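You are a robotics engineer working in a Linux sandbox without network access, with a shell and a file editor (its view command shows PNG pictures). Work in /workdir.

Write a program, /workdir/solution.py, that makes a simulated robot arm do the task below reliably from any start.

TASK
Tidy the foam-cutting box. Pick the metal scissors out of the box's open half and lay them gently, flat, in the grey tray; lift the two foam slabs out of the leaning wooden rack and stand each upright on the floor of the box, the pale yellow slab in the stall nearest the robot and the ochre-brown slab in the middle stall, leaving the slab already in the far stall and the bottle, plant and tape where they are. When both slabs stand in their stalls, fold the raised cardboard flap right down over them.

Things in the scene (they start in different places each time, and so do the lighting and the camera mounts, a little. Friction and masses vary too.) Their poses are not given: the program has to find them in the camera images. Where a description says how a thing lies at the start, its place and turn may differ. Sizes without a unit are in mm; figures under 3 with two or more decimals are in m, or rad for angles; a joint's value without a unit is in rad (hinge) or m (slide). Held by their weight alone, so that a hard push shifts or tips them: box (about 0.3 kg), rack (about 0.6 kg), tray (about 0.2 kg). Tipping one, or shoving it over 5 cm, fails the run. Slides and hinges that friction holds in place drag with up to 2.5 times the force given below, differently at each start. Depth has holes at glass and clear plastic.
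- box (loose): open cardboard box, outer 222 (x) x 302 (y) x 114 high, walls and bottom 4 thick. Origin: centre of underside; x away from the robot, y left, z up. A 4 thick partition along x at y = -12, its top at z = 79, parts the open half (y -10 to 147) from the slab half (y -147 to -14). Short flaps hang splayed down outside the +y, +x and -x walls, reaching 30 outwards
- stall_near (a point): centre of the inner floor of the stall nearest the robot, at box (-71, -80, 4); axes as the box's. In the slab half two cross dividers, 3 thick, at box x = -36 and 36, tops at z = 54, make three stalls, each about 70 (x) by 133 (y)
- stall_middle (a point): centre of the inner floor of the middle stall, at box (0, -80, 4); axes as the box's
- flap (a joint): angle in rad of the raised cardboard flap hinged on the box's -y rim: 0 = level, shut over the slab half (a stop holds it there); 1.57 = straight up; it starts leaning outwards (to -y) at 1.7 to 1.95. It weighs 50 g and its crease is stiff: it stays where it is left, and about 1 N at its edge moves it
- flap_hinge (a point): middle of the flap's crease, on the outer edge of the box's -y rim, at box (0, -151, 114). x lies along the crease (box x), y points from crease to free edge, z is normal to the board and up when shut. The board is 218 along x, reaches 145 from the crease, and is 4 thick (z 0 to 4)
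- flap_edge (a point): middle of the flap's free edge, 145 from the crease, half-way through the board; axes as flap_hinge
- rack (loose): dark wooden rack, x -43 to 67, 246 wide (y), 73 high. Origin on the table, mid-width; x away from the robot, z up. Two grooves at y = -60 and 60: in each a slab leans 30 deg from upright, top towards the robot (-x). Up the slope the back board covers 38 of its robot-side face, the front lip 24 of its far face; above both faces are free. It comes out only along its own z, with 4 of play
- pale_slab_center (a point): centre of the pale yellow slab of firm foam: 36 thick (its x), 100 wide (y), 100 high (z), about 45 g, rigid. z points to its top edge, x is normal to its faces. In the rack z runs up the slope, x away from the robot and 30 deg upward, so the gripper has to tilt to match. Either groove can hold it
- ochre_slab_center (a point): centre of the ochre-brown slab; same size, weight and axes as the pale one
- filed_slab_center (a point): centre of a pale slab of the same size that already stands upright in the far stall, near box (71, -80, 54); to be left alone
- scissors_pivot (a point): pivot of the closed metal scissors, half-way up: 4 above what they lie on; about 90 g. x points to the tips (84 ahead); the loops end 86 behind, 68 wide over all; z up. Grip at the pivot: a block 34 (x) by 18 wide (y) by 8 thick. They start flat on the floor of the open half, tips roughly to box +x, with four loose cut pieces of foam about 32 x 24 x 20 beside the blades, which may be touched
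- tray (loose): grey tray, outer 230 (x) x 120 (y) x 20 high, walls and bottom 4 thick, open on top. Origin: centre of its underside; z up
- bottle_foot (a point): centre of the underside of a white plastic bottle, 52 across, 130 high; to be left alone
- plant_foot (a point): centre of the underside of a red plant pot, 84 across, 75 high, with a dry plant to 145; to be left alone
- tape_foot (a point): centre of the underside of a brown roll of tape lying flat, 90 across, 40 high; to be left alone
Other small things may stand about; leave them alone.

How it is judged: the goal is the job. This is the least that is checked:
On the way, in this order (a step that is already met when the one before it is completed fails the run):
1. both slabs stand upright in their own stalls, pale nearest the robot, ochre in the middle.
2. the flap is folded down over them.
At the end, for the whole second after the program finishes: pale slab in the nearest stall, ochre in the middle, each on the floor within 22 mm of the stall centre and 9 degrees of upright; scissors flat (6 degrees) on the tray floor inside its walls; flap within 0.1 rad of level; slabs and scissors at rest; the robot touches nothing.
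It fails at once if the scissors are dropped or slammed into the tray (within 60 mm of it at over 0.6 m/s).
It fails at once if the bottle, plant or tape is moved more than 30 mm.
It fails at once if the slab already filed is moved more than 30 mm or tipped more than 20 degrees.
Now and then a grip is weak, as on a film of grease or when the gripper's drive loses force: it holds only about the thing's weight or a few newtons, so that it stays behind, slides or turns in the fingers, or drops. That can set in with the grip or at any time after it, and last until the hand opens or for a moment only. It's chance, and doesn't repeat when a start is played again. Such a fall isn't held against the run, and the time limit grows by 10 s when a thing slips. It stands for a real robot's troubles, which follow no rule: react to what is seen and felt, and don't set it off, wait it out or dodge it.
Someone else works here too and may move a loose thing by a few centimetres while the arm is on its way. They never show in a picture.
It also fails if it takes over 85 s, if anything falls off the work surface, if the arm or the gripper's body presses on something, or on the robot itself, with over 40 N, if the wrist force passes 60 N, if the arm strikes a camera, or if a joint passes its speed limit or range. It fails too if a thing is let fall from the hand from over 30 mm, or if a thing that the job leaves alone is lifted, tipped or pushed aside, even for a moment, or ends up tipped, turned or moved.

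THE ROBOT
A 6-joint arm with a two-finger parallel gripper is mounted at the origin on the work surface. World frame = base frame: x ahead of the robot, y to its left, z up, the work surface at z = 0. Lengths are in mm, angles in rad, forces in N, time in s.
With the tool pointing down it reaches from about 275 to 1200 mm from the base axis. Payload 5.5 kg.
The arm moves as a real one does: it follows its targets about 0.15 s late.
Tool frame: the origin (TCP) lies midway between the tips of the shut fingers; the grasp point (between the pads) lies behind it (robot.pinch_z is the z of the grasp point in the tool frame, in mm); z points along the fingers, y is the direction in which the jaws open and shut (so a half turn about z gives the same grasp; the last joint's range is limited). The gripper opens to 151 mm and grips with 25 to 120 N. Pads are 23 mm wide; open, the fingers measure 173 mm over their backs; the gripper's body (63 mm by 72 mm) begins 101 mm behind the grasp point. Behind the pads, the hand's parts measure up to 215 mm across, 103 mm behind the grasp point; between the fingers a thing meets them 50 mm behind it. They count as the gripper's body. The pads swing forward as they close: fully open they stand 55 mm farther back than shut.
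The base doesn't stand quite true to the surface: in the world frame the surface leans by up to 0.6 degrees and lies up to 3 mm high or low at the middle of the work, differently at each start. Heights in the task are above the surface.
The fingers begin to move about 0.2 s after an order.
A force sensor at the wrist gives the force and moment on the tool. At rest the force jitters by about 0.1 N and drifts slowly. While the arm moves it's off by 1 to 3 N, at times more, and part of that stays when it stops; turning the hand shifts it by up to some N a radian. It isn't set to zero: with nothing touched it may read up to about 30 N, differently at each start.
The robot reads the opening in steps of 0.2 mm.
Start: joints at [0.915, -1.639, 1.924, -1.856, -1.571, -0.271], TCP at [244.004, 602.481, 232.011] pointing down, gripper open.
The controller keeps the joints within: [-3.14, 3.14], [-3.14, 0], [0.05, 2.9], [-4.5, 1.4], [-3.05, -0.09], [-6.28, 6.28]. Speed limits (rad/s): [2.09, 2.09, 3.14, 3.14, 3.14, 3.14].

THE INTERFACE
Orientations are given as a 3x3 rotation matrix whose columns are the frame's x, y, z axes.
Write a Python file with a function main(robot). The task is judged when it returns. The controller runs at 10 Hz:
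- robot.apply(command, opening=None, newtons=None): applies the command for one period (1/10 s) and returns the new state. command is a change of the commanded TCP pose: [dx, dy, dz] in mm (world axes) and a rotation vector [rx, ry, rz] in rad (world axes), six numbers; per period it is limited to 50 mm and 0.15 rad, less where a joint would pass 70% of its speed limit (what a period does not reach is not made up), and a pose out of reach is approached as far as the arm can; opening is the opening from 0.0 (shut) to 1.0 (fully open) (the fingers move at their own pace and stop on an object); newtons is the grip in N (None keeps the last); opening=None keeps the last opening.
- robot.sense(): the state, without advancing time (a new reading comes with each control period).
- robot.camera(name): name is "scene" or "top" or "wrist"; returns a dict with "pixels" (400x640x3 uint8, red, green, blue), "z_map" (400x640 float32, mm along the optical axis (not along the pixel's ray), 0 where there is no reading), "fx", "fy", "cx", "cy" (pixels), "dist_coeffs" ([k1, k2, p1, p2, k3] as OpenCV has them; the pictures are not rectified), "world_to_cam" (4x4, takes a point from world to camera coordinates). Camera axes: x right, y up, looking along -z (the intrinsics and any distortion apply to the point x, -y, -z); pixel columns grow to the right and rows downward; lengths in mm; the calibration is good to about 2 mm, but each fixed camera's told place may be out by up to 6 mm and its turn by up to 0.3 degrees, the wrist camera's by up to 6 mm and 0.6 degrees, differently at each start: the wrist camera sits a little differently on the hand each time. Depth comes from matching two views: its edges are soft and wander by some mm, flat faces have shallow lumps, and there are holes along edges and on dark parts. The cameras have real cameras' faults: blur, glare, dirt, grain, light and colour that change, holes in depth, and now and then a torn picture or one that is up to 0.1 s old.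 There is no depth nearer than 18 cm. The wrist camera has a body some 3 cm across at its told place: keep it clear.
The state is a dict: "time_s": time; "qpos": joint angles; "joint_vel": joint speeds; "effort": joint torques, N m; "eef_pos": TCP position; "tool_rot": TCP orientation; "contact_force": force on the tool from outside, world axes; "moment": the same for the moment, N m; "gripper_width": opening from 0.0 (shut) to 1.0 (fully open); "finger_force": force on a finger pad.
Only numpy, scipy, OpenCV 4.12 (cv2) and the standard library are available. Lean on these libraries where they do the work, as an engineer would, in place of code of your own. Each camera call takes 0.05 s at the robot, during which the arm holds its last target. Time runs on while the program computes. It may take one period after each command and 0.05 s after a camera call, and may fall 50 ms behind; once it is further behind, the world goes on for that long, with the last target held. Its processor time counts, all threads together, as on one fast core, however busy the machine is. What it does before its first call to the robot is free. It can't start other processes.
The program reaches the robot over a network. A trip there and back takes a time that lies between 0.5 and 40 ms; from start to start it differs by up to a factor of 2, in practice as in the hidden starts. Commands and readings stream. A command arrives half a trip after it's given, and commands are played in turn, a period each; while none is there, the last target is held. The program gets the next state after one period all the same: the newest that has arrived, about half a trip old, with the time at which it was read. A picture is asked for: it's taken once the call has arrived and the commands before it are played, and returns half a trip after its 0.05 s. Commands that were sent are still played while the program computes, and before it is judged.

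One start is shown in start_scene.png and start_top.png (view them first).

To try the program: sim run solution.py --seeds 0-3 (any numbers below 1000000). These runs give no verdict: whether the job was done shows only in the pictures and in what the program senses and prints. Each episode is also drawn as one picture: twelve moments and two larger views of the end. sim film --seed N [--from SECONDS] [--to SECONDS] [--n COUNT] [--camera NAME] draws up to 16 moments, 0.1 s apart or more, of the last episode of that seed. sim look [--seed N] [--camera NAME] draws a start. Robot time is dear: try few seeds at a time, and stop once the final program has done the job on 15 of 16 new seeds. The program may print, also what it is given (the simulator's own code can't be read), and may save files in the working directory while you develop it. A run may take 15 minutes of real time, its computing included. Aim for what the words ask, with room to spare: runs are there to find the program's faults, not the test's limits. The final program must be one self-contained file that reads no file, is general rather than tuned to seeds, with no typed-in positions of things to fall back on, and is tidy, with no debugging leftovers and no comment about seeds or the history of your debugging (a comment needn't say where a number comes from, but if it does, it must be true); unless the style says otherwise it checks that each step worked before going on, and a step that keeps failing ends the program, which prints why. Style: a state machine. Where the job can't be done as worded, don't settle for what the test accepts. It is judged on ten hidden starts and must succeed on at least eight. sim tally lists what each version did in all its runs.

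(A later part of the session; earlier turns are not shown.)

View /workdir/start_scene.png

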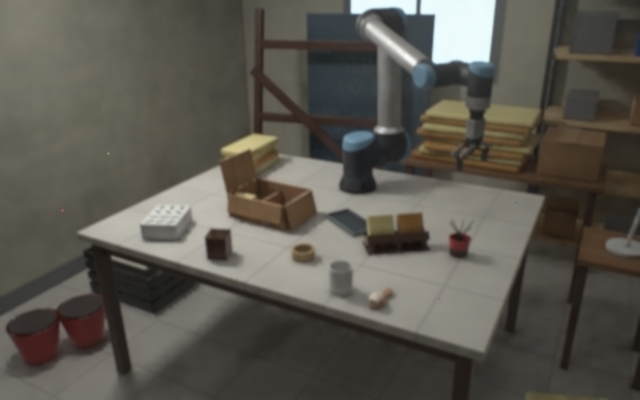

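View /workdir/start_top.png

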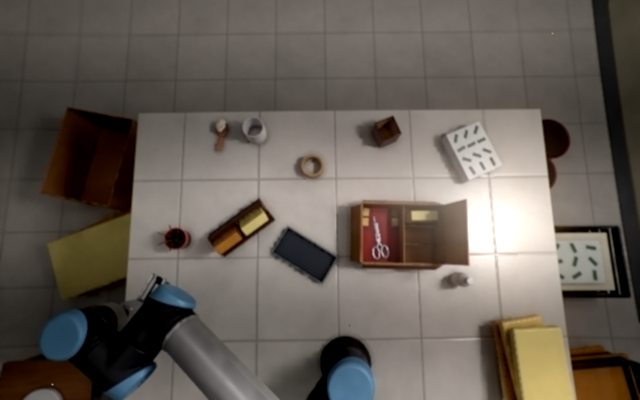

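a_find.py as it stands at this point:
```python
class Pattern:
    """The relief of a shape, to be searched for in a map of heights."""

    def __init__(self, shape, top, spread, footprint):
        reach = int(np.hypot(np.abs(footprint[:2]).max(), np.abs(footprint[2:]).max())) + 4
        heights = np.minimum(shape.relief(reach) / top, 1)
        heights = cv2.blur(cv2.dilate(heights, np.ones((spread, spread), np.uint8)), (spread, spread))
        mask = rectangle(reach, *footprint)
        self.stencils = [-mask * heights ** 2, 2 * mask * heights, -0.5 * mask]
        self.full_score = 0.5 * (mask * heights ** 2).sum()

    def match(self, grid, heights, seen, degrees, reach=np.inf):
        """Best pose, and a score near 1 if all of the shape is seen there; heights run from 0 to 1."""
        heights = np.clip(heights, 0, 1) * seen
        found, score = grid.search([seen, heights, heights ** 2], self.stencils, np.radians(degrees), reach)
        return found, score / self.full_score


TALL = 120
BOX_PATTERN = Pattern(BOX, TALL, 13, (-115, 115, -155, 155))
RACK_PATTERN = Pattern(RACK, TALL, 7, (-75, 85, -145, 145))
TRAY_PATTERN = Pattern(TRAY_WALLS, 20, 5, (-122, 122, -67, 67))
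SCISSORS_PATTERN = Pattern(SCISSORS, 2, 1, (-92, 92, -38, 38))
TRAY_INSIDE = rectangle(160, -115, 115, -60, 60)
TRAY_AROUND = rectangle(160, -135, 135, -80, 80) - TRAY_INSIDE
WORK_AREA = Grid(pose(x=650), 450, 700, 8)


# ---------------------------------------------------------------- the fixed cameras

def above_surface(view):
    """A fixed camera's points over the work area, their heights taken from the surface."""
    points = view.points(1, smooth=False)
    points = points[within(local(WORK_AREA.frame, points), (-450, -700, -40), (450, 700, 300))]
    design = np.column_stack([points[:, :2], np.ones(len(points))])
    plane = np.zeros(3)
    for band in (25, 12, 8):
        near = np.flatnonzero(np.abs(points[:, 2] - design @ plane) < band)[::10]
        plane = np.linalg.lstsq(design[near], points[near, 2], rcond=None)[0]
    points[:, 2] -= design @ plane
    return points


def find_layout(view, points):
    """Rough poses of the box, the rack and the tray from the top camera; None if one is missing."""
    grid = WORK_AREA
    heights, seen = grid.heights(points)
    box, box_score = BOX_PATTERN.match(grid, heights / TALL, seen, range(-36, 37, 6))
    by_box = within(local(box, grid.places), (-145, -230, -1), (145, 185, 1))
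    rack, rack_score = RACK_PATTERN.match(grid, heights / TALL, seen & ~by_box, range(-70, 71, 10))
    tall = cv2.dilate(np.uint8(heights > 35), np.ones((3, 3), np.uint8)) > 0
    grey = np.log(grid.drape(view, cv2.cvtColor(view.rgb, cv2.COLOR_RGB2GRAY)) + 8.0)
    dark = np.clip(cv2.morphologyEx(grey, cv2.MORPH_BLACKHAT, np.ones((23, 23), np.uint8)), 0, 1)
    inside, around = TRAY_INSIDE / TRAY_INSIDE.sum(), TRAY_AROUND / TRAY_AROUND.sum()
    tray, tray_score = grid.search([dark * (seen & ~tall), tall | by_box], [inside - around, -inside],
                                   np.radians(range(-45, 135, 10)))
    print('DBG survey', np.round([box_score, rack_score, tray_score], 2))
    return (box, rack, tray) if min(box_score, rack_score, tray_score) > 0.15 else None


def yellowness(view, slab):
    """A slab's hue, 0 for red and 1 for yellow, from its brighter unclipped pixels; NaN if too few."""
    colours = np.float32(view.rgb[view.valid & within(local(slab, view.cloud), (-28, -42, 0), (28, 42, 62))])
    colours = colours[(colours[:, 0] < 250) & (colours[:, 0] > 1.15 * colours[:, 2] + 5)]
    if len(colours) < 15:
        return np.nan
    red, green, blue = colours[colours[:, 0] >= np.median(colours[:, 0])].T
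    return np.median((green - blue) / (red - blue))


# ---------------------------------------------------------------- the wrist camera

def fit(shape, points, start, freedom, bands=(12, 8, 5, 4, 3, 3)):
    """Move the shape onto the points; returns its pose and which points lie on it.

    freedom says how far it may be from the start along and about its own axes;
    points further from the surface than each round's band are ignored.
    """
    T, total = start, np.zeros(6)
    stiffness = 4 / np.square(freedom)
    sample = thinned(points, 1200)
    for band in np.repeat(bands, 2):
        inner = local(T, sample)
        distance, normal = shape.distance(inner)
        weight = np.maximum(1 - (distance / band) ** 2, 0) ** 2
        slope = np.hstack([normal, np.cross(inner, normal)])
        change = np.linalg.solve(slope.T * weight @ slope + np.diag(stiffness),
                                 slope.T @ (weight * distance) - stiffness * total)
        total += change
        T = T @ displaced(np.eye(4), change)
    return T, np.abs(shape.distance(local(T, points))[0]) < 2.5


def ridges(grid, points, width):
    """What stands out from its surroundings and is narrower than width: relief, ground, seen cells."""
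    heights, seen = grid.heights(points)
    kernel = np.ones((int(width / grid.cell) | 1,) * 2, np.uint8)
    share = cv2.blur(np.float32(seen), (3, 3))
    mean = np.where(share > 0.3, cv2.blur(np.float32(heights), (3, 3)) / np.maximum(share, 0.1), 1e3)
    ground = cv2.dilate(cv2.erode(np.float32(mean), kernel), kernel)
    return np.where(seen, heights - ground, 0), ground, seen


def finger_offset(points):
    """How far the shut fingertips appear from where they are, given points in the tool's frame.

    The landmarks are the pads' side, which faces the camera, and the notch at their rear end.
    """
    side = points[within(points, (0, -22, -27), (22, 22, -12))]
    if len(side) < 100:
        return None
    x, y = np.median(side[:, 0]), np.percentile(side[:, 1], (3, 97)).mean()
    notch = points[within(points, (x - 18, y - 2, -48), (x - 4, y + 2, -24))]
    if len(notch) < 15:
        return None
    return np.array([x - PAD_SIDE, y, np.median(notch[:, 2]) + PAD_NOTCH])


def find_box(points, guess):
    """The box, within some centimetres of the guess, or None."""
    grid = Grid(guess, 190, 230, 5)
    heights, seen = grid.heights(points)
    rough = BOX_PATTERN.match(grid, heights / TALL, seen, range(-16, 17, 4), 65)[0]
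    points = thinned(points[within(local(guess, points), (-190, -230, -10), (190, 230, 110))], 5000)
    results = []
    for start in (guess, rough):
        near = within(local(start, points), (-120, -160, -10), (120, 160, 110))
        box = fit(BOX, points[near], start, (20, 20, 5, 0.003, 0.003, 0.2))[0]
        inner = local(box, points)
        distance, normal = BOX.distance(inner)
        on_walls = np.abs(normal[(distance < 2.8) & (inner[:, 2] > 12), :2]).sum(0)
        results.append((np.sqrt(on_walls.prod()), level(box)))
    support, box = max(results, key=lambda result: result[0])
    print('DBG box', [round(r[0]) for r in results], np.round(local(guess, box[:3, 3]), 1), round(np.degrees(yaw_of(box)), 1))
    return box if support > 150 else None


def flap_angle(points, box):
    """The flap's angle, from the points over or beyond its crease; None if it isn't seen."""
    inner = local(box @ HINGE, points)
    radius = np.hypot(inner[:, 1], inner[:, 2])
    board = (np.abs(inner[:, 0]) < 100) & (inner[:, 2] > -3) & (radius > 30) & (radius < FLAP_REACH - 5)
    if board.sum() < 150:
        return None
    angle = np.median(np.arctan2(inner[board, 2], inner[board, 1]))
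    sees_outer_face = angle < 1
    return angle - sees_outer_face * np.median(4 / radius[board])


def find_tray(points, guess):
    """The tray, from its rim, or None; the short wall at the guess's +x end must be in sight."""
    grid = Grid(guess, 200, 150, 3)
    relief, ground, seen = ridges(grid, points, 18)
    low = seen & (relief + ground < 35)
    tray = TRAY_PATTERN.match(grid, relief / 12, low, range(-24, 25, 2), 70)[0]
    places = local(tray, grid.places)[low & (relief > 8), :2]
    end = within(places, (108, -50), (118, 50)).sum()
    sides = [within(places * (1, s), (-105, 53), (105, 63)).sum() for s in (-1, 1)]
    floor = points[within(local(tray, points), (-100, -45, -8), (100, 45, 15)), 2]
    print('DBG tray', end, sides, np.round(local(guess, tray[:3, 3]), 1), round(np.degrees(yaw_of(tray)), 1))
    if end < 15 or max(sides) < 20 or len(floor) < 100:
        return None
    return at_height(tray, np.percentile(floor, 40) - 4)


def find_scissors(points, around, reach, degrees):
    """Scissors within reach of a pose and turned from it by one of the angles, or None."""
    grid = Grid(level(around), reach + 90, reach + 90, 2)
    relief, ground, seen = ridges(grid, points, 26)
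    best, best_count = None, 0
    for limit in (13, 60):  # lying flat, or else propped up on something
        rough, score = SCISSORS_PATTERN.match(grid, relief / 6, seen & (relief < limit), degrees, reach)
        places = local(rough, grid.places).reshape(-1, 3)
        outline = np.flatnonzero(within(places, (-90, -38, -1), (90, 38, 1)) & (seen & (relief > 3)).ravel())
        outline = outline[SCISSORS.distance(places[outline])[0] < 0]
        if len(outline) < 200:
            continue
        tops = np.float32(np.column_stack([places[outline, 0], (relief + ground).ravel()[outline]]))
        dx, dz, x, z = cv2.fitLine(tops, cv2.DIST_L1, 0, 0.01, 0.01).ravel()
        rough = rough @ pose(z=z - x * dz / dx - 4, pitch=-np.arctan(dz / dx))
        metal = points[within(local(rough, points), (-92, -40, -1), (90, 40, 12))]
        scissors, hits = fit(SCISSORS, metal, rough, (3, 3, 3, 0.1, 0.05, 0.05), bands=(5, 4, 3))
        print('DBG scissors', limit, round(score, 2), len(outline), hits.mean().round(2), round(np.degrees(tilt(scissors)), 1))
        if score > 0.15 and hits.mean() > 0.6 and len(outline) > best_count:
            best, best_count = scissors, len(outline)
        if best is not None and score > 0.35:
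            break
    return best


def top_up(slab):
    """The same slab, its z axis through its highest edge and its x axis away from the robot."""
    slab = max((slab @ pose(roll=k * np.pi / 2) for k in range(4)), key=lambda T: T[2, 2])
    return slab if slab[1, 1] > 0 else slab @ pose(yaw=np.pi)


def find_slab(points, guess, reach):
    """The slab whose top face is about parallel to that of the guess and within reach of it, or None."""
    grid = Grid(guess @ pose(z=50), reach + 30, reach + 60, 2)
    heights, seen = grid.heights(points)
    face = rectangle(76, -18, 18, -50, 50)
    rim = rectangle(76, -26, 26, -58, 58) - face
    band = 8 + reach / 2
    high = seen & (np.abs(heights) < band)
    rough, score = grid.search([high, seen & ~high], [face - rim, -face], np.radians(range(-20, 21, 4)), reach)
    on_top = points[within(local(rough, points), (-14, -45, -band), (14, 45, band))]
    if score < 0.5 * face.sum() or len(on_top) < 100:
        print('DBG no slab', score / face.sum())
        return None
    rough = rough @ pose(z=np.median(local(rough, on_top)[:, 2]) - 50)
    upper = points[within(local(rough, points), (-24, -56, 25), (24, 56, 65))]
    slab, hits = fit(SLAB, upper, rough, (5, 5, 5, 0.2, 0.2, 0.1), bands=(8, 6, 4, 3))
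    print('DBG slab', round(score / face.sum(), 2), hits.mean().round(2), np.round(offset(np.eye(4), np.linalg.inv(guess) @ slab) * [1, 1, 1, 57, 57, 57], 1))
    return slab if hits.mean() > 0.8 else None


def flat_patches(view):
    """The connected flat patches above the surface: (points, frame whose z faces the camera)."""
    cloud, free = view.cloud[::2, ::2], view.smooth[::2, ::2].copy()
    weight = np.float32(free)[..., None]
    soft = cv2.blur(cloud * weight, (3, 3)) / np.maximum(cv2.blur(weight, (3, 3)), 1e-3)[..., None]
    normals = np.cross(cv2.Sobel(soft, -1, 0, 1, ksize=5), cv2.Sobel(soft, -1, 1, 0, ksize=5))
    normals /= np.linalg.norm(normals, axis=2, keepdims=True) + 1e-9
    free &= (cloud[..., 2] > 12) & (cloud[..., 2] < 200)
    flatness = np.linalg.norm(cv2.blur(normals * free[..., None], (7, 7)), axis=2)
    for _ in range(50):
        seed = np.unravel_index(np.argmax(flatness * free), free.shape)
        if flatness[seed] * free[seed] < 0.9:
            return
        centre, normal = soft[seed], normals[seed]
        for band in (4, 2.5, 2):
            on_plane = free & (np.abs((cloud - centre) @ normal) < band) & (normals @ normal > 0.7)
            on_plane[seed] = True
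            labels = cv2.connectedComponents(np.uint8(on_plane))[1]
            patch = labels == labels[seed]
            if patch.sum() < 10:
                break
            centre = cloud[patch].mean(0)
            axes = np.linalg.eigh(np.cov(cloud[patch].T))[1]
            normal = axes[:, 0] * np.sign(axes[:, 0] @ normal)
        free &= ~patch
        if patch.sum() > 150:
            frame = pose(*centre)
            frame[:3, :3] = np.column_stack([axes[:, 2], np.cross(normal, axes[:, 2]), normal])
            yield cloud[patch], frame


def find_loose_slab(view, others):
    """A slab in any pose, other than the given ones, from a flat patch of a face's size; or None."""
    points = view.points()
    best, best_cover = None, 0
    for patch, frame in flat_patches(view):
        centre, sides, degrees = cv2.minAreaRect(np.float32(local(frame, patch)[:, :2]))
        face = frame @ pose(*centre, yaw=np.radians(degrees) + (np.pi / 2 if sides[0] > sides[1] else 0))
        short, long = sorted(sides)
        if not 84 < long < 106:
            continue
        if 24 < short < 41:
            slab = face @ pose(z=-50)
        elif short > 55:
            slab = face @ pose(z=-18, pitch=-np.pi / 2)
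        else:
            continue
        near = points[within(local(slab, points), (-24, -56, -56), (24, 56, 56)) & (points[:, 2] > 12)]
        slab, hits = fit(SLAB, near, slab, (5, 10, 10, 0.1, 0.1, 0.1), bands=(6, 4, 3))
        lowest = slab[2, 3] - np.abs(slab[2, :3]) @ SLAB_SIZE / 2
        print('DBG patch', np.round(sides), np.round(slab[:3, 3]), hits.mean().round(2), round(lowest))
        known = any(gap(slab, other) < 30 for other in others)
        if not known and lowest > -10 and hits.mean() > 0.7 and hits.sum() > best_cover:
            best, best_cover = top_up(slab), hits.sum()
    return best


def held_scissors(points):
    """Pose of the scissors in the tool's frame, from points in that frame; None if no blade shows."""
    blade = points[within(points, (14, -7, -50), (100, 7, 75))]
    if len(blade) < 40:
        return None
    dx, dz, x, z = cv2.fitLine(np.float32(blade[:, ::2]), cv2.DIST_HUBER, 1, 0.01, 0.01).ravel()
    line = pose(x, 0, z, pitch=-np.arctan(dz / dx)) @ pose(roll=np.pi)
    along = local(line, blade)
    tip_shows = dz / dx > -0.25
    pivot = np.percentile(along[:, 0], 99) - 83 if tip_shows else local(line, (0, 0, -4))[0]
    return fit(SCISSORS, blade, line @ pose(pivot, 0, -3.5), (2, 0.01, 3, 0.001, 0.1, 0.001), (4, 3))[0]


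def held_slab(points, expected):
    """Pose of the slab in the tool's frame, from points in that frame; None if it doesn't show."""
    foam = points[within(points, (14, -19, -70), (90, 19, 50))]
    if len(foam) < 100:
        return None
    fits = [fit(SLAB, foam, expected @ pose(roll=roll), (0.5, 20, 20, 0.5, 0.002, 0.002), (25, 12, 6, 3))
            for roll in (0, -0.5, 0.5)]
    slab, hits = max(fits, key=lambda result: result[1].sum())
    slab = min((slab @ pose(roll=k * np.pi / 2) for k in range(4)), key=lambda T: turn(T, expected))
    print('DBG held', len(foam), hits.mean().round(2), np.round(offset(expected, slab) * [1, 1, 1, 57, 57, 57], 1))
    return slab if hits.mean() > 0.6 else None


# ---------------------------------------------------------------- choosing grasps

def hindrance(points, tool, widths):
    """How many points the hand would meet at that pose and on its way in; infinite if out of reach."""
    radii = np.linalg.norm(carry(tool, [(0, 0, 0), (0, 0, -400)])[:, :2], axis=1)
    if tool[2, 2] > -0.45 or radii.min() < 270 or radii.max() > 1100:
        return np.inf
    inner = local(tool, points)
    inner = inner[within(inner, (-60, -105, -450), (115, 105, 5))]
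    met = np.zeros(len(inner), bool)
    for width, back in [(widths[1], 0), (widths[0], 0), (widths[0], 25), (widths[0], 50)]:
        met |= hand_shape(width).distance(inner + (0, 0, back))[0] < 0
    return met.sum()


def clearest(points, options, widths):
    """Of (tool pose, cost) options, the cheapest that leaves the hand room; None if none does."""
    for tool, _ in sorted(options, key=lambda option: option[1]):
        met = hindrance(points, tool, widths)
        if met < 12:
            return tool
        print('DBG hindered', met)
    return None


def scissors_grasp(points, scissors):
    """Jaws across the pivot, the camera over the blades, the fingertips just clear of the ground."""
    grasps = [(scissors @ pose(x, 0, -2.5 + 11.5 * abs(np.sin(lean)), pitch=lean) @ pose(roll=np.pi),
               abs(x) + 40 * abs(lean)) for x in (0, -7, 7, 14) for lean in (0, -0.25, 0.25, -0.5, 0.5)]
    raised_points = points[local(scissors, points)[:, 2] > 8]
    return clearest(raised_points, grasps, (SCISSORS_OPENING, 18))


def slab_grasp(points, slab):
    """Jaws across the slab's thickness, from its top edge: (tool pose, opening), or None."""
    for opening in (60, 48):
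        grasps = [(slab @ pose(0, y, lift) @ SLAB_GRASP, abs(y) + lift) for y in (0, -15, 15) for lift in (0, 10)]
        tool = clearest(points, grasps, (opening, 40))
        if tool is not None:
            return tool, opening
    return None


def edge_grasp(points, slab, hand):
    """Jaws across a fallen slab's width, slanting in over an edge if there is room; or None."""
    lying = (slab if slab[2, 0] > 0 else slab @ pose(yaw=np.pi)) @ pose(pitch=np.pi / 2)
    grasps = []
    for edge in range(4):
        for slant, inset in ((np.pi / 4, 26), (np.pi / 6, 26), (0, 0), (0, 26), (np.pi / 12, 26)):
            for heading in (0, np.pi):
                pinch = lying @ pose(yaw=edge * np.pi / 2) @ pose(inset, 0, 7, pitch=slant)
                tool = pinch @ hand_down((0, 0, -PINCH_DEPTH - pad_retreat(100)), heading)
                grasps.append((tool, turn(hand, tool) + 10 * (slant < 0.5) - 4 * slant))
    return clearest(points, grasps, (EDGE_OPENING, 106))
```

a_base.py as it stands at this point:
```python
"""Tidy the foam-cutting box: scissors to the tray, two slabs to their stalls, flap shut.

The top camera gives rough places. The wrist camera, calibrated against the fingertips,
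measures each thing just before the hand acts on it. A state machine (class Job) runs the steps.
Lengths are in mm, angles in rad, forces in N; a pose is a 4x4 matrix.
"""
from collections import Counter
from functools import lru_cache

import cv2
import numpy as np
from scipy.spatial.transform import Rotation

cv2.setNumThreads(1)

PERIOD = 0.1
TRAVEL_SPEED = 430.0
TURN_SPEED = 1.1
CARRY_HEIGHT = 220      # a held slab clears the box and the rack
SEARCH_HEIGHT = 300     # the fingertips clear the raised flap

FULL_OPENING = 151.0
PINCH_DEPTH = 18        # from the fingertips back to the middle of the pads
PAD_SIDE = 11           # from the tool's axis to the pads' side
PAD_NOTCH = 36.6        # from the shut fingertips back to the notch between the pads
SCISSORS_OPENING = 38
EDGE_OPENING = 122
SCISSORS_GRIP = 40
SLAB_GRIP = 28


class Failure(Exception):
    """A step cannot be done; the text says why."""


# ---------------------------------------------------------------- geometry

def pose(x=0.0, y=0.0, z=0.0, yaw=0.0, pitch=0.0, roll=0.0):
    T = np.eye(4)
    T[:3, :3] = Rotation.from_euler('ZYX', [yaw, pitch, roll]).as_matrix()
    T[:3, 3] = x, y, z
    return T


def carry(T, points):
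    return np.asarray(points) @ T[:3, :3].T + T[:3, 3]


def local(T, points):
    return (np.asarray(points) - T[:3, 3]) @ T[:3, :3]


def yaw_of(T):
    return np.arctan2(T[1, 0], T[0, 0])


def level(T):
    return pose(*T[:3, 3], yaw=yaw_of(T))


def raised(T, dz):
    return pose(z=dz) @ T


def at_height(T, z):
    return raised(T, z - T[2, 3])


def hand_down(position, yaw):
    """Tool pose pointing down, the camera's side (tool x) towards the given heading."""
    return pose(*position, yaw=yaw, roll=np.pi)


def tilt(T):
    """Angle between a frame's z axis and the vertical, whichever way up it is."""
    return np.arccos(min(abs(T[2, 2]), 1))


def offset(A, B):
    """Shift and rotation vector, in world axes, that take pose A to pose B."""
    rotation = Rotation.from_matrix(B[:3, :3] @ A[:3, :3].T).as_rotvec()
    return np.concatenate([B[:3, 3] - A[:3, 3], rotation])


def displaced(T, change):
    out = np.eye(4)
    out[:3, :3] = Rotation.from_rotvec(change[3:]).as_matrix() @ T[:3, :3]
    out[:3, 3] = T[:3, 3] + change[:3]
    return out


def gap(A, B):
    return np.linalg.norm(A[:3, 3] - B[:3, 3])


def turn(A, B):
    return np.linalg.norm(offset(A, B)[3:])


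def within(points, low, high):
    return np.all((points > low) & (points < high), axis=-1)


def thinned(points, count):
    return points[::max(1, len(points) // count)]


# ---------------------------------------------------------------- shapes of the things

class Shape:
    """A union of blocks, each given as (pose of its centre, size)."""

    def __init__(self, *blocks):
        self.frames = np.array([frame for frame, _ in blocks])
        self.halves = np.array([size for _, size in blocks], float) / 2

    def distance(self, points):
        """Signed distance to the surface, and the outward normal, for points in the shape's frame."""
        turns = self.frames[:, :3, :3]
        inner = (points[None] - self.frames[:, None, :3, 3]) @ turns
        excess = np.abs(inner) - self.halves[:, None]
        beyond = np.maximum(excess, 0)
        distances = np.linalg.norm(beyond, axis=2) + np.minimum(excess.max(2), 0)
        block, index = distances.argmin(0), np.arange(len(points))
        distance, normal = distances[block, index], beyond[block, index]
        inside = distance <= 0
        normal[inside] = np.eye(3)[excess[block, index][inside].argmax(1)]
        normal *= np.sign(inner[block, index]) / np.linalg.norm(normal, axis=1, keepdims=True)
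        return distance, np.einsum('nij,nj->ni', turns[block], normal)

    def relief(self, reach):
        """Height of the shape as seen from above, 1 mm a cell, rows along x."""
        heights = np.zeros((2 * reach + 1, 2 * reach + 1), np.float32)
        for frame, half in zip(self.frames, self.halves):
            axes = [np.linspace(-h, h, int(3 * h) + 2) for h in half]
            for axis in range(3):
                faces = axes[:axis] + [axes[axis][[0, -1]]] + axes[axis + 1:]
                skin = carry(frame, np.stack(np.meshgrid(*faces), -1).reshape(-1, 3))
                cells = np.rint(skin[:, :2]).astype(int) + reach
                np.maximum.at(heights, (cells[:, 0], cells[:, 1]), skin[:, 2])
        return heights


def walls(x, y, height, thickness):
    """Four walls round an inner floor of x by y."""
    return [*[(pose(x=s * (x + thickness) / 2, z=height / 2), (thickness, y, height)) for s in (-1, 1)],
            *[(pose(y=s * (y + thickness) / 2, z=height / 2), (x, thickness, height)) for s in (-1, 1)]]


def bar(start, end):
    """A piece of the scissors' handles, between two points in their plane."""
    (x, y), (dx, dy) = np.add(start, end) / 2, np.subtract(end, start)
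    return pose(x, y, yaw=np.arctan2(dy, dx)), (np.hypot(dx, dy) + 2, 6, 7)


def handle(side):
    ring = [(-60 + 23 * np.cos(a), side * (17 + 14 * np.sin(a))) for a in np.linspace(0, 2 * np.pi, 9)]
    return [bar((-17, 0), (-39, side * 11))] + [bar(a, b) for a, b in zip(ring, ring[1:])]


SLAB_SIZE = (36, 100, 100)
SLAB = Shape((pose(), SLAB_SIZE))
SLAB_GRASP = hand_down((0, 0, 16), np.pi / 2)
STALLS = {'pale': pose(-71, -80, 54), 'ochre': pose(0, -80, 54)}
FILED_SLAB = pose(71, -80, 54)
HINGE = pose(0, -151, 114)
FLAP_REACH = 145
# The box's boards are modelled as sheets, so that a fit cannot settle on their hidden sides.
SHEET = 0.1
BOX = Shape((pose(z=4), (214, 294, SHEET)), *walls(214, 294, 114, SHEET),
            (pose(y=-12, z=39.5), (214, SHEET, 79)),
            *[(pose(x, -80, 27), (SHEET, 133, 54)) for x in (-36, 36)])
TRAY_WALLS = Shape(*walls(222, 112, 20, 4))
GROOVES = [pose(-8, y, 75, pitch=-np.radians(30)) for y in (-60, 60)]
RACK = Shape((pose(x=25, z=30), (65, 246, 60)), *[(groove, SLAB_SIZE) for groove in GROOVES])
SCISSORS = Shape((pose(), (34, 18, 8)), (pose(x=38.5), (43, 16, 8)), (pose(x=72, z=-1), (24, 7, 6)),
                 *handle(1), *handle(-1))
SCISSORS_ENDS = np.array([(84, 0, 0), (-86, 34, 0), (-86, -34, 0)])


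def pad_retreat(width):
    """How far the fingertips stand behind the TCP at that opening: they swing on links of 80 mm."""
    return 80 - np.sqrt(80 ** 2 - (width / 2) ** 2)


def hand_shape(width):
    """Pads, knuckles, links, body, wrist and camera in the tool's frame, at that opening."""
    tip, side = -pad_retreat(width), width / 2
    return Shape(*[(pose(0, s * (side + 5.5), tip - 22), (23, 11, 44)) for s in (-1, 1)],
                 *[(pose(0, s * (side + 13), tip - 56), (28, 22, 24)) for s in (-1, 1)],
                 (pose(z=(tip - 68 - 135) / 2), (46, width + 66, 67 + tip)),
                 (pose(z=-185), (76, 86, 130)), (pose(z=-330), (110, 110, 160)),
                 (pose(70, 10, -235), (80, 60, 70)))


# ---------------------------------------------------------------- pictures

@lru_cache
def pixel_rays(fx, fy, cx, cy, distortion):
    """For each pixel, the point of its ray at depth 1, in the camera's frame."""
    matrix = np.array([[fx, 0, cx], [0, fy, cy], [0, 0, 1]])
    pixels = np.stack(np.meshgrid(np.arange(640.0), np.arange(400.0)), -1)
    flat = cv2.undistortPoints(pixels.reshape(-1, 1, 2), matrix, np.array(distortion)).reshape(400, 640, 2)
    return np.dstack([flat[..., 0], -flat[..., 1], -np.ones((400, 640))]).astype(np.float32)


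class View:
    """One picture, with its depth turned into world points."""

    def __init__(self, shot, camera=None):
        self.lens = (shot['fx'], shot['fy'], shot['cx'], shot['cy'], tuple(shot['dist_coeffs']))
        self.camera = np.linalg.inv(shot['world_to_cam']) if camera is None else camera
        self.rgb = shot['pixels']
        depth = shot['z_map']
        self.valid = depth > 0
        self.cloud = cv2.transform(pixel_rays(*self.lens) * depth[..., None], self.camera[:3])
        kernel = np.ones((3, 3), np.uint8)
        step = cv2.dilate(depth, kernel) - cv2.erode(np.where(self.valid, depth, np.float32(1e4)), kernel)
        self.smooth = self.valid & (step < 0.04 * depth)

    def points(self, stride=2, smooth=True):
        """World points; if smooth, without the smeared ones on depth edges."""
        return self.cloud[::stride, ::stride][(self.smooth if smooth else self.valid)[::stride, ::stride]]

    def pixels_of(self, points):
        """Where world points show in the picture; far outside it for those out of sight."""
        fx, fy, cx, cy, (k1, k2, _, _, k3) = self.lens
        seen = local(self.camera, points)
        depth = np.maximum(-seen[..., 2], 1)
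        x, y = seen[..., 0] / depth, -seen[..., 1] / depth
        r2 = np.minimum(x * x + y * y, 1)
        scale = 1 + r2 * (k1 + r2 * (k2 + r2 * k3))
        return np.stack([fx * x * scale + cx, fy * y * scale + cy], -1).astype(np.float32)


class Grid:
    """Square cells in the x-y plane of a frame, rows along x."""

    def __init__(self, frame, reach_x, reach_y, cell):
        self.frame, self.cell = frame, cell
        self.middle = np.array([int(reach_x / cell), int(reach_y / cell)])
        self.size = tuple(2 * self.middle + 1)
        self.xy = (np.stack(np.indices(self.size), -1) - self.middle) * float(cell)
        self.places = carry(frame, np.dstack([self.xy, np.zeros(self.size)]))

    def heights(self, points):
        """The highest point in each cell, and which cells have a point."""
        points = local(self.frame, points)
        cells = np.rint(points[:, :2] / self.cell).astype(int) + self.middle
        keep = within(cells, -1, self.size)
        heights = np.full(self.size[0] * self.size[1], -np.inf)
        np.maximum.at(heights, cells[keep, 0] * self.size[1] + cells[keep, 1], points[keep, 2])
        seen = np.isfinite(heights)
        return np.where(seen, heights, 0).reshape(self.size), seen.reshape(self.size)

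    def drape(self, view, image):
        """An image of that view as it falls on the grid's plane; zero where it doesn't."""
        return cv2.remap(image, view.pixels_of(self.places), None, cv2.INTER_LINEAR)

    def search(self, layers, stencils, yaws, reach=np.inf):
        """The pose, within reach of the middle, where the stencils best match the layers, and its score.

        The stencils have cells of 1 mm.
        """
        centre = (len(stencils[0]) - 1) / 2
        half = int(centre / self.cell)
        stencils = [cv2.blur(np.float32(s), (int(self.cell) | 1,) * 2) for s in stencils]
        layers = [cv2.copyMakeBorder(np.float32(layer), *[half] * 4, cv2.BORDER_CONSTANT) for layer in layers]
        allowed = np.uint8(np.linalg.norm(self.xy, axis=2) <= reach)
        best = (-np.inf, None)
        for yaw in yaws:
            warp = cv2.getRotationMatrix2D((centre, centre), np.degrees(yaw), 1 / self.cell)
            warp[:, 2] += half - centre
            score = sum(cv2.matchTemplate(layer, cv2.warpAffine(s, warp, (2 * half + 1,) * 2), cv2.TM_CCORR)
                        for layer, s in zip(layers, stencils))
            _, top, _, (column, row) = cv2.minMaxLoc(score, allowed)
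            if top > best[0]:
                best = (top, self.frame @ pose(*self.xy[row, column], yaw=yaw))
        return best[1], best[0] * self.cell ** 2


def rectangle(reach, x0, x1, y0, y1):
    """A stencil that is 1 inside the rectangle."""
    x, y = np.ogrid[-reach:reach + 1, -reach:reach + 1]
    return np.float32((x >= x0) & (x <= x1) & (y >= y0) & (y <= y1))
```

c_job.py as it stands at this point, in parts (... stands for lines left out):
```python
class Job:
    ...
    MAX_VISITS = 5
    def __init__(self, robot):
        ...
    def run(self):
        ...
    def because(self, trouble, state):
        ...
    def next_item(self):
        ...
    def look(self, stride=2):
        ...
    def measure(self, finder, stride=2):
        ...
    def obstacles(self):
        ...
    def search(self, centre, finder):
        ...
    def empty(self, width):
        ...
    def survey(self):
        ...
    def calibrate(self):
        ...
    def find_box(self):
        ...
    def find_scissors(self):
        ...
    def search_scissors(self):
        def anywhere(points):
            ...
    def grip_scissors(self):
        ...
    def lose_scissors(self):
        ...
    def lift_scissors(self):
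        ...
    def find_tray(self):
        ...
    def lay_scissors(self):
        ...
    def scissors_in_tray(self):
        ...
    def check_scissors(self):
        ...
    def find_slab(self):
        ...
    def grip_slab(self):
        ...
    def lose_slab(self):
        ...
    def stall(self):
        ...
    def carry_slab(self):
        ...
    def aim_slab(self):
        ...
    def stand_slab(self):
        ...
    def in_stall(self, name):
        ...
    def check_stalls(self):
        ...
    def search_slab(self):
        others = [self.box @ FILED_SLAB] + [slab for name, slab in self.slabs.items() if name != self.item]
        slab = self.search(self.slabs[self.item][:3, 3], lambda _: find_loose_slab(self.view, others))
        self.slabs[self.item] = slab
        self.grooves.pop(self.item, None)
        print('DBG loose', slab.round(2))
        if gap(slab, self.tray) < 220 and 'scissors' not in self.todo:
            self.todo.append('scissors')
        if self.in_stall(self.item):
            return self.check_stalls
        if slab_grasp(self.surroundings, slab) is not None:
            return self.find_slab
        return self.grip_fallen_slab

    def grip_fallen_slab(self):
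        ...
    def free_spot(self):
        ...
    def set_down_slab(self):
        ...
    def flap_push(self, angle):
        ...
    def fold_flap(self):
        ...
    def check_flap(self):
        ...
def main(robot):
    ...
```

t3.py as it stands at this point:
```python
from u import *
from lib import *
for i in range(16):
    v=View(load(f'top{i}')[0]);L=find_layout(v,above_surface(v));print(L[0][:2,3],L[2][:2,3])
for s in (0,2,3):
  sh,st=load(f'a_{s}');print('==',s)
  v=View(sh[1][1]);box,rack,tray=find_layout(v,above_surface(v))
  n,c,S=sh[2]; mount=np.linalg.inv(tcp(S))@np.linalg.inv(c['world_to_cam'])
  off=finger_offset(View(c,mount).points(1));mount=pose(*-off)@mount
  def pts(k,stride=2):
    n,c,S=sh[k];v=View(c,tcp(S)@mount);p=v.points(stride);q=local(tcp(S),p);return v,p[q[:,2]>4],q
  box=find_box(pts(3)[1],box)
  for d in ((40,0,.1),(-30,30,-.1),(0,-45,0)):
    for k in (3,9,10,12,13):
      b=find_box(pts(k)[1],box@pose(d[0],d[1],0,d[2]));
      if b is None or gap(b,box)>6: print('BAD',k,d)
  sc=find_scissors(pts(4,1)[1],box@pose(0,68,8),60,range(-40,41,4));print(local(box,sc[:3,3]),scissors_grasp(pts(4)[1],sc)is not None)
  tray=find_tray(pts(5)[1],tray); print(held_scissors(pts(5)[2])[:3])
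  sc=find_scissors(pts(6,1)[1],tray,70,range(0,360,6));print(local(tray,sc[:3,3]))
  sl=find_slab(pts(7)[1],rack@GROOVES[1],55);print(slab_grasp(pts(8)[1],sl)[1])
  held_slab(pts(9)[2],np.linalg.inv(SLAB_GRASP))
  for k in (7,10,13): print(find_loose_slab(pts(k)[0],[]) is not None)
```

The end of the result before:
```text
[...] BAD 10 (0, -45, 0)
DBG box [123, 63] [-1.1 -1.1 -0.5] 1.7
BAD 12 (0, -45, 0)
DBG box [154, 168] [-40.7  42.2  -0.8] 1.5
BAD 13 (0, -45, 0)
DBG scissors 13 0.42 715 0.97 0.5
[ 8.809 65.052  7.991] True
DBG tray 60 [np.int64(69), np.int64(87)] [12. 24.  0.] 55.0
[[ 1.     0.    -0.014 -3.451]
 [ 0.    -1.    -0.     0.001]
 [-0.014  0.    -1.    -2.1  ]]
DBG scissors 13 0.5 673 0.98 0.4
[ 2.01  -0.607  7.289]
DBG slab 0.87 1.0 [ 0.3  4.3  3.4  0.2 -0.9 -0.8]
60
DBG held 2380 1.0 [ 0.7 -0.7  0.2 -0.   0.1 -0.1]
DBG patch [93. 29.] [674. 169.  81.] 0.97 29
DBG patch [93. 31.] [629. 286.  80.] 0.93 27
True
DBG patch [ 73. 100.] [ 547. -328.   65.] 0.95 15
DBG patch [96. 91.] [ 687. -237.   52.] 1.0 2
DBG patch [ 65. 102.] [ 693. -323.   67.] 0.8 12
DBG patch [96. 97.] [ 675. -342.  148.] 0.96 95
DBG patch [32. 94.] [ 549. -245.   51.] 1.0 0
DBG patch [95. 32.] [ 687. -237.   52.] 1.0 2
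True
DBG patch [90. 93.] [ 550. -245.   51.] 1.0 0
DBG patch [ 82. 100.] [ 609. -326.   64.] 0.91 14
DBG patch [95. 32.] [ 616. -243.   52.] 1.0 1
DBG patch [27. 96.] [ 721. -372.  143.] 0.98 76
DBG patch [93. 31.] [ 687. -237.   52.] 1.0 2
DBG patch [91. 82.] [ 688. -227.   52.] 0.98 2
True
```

```bash
cd /workdir; python3 - <<'E'
s=open('a_find.py').read()
s=s.replace('''    rough = BOX_PATTERN.match(grid, heights / TALL, seen, range(-16, 17, 4), 65)[0]
''','''    broad = cv2.morphologyEx(np.uint8(heights > 97), cv2.MORPH_OPEN, np.ones((5, 5), np.uint8))
    slabs_and_flap = cv2.dilate(broad, np.ones((3, 3), np.uint8)) > 0
    rough = BOX_PATTERN.match(grid, heights / TALL, seen & ~slabs_and_flap, range(-16, 17, 4), 65)[0]
''')
s=s.replace('''def flat_patches(view):
    """The connected flat patches above the surface: (points, frame whose z faces the camera)."""''','''def flat_patches(view, box):
    """Connected flat patches, other than the surface and the box: (points, frame facing the camera)."""''')
s=s.replace('''    flatness = np''','''    inner = local(box, cloud[free])
    on_flap = within(inner, (-115, -230, 105), (115, -145, 300))
    free[free] = (BOX.distance(inner)[0] > 5) & ~on_flap
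    flatness = np''')
s=s.replace("def find_loose_slab(view, others):","def find_loose_slab(view, box, others):").replace("in flat_patches(view):","in flat_patches(view, box):")
s=s.replace('''        if not known and lowest > -10 and hits.mean() > 0.7 and''','''        pierced = SLAB.distance(local(slab, carry(box, BOX_OUTLINE)))[0].min() < -8
        if not known and not pierced and lowest > -10 and hits.mean() > 0.75 and''')
s=s.replace("WORK_AREA = Grid","BOX_OUTLINE = np.vstack([BOX.skin(10)])\nWORK_AREA = Grid").replace("np.vstack([BOX.skin(10)])","BOX.skin(10)")
open('a_find.py','w').write(s)
s=open('a_base.py').read()
a=s.index("    def relief(self");b=s.index("def walls(")
s=s[:a]+'''    def skin(self, spacing):
        """Points on the faces of all blocks, no more than spacing apart."""
        points = []
        for frame, half in zip(self.frames, self.halves):
            axes = [np.linspace(-h, h, int(2 * h / spacing) + 2) for h in half]
            for axis in range(3):
                faces = axes[:axis] + [axes[axis][[0, -1]]] + axes[axis + 1:]
                points.append(carry(frame, np.stack(np.meshgrid(*faces), -1).reshape(-1, 3)))
        return np.vstack(points)

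    def relief(self, reach):
        """Height of the shape as seen from above, 1 mm a cell, rows along x."""
        return np.float32(Grid(np.eye(4), reach, reach, 1).heights(self.skin(0.7))[0])


'''+s[b:]
open('a_base.py','w').write(s)
s=open('c_job.py').read()
s=s.replace("find_loose_slab(self.view, others)","find_loose_slab(self.view, self.box, others)")
open('c_job.py','w').write(s)
E
cat a_base.py a_find.py > lib.py; sed -i 's/find_loose_slab(pts(k)\[0\],\[\])/find_loose_slab(pts(k)[0],box,[])/' t3.py; python3 t3.py | grep -B1 -E "BAD|==|patch" | grep -v "^--"
```

```text
[ 538. -176.] [306. 328.]
== 0
DBG held 2369 1.0 [ 0.6 -0.2 -0.   0.   0.1 -0. ]
DBG patch [ 36. 101.] [466. 414.  84.] 0.96 32
DBG patch [94. 31.] [467. 415.  85.] 0.95 32
DBG patch [95. 30.] [548. 334.  86.] 0.95 33
True
DBG patch [97. 93.] [ 573. -283.   54.] 1.0 4
DBG patch [95. 32.] [ 573. -283.   54.] 1.0 4
DBG patch [31. 93.] [ 437. -260.   55.] 1.0 5
True
DBG patch [86. 93.] [ 572. -283.   55.] 1.0 4
DBG patch [94. 93.] [ 438. -260.   55.] 1.0 5
DBG patch [92. 32.] [ 572. -283.   55.] 1.0 4
DBG patch [31. 94.] [ 504. -269.   55.] 1.0 5
DBG patch [59. 97.] [ 735. -488.   41.] 0.73 -11
DBG patch [31. 85.] [ 572. -283.   55.] 1.0 4
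True
== 2
DBG held 2308 1.0 [-0.1  0.1  0.3  0.   0.2 -0. ]
DBG patch [34. 89.] [611. 292.  82.] 0.95 30
DBG patch [93. 33.] [611. 292.  82.] 0.93 30
DBG patch [92. 32.] [620. 173.  82.] 0.96 30
DBG patch [88. 37.] [906. 345.  50.] 0.61 -1
DBG patch [86. 34.] [904. 339.  50.] 0.66 -1
DBG patch [27. 86.] [905. 349.  49.] 0.66 -1
True
DBG patch [91. 98.] [ 652. -245.   53.] 1.0 3
DBG patch [93. 32.] [ 652. -245.   53.] 1.0 3
DBG patch [31. 94.] [ 517. -229.   51.] 1.0 1
DBG patch [31. 90.] [ 515. -228.   51.] 1.0 1
DBG patch [33. 91.] [ 652. -245.   53.] 1.0 3
True
DBG patch [90. 91.] [ 517. -229.   51.] 1.0 1
DBG patch [94. 30.] [ 583. -235.   52.] 1.0 1
DBG patch [90. 32.] [ 517. -229.   51.] 1.0 1
DBG patch [31. 92.] [ 652. -245.   53.] 1.0 2
DBG patch [91. 32.] [ 652. -245.   53.] 1.0 2
DBG patch [79. 91.] [ 654. -232.   53.] 0.92 2
True
== 3
DBG held 2380 1.0 [ 0.7 -0.7  0.2 -0.   0.1 -0.1]
DBG patch [93. 29.] [674. 169.  81.] 0.97 29
DBG patch [93. 31.] [629. 286.  80.] 0.93 27
True
DBG patch [96. 91.] [ 687. -237.   52.] 1.0 2
DBG patch [32. 94.] [ 549. -245.   51.] 1.0 0
DBG patch [95. 32.] [ 687. -237.   52.] 1.0 2
True
DBG patch [90. 93.] [ 550. -245.   51.] 1.0 0
DBG patch [95. 32.] [ 616. -243.   52.] 1.0 1
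DBG patch [93. 31.] [ 687. -237.   52.] 1.0 2
DBG patch [91. 82.] [ 688. -227.   52.] 0.98 2
```

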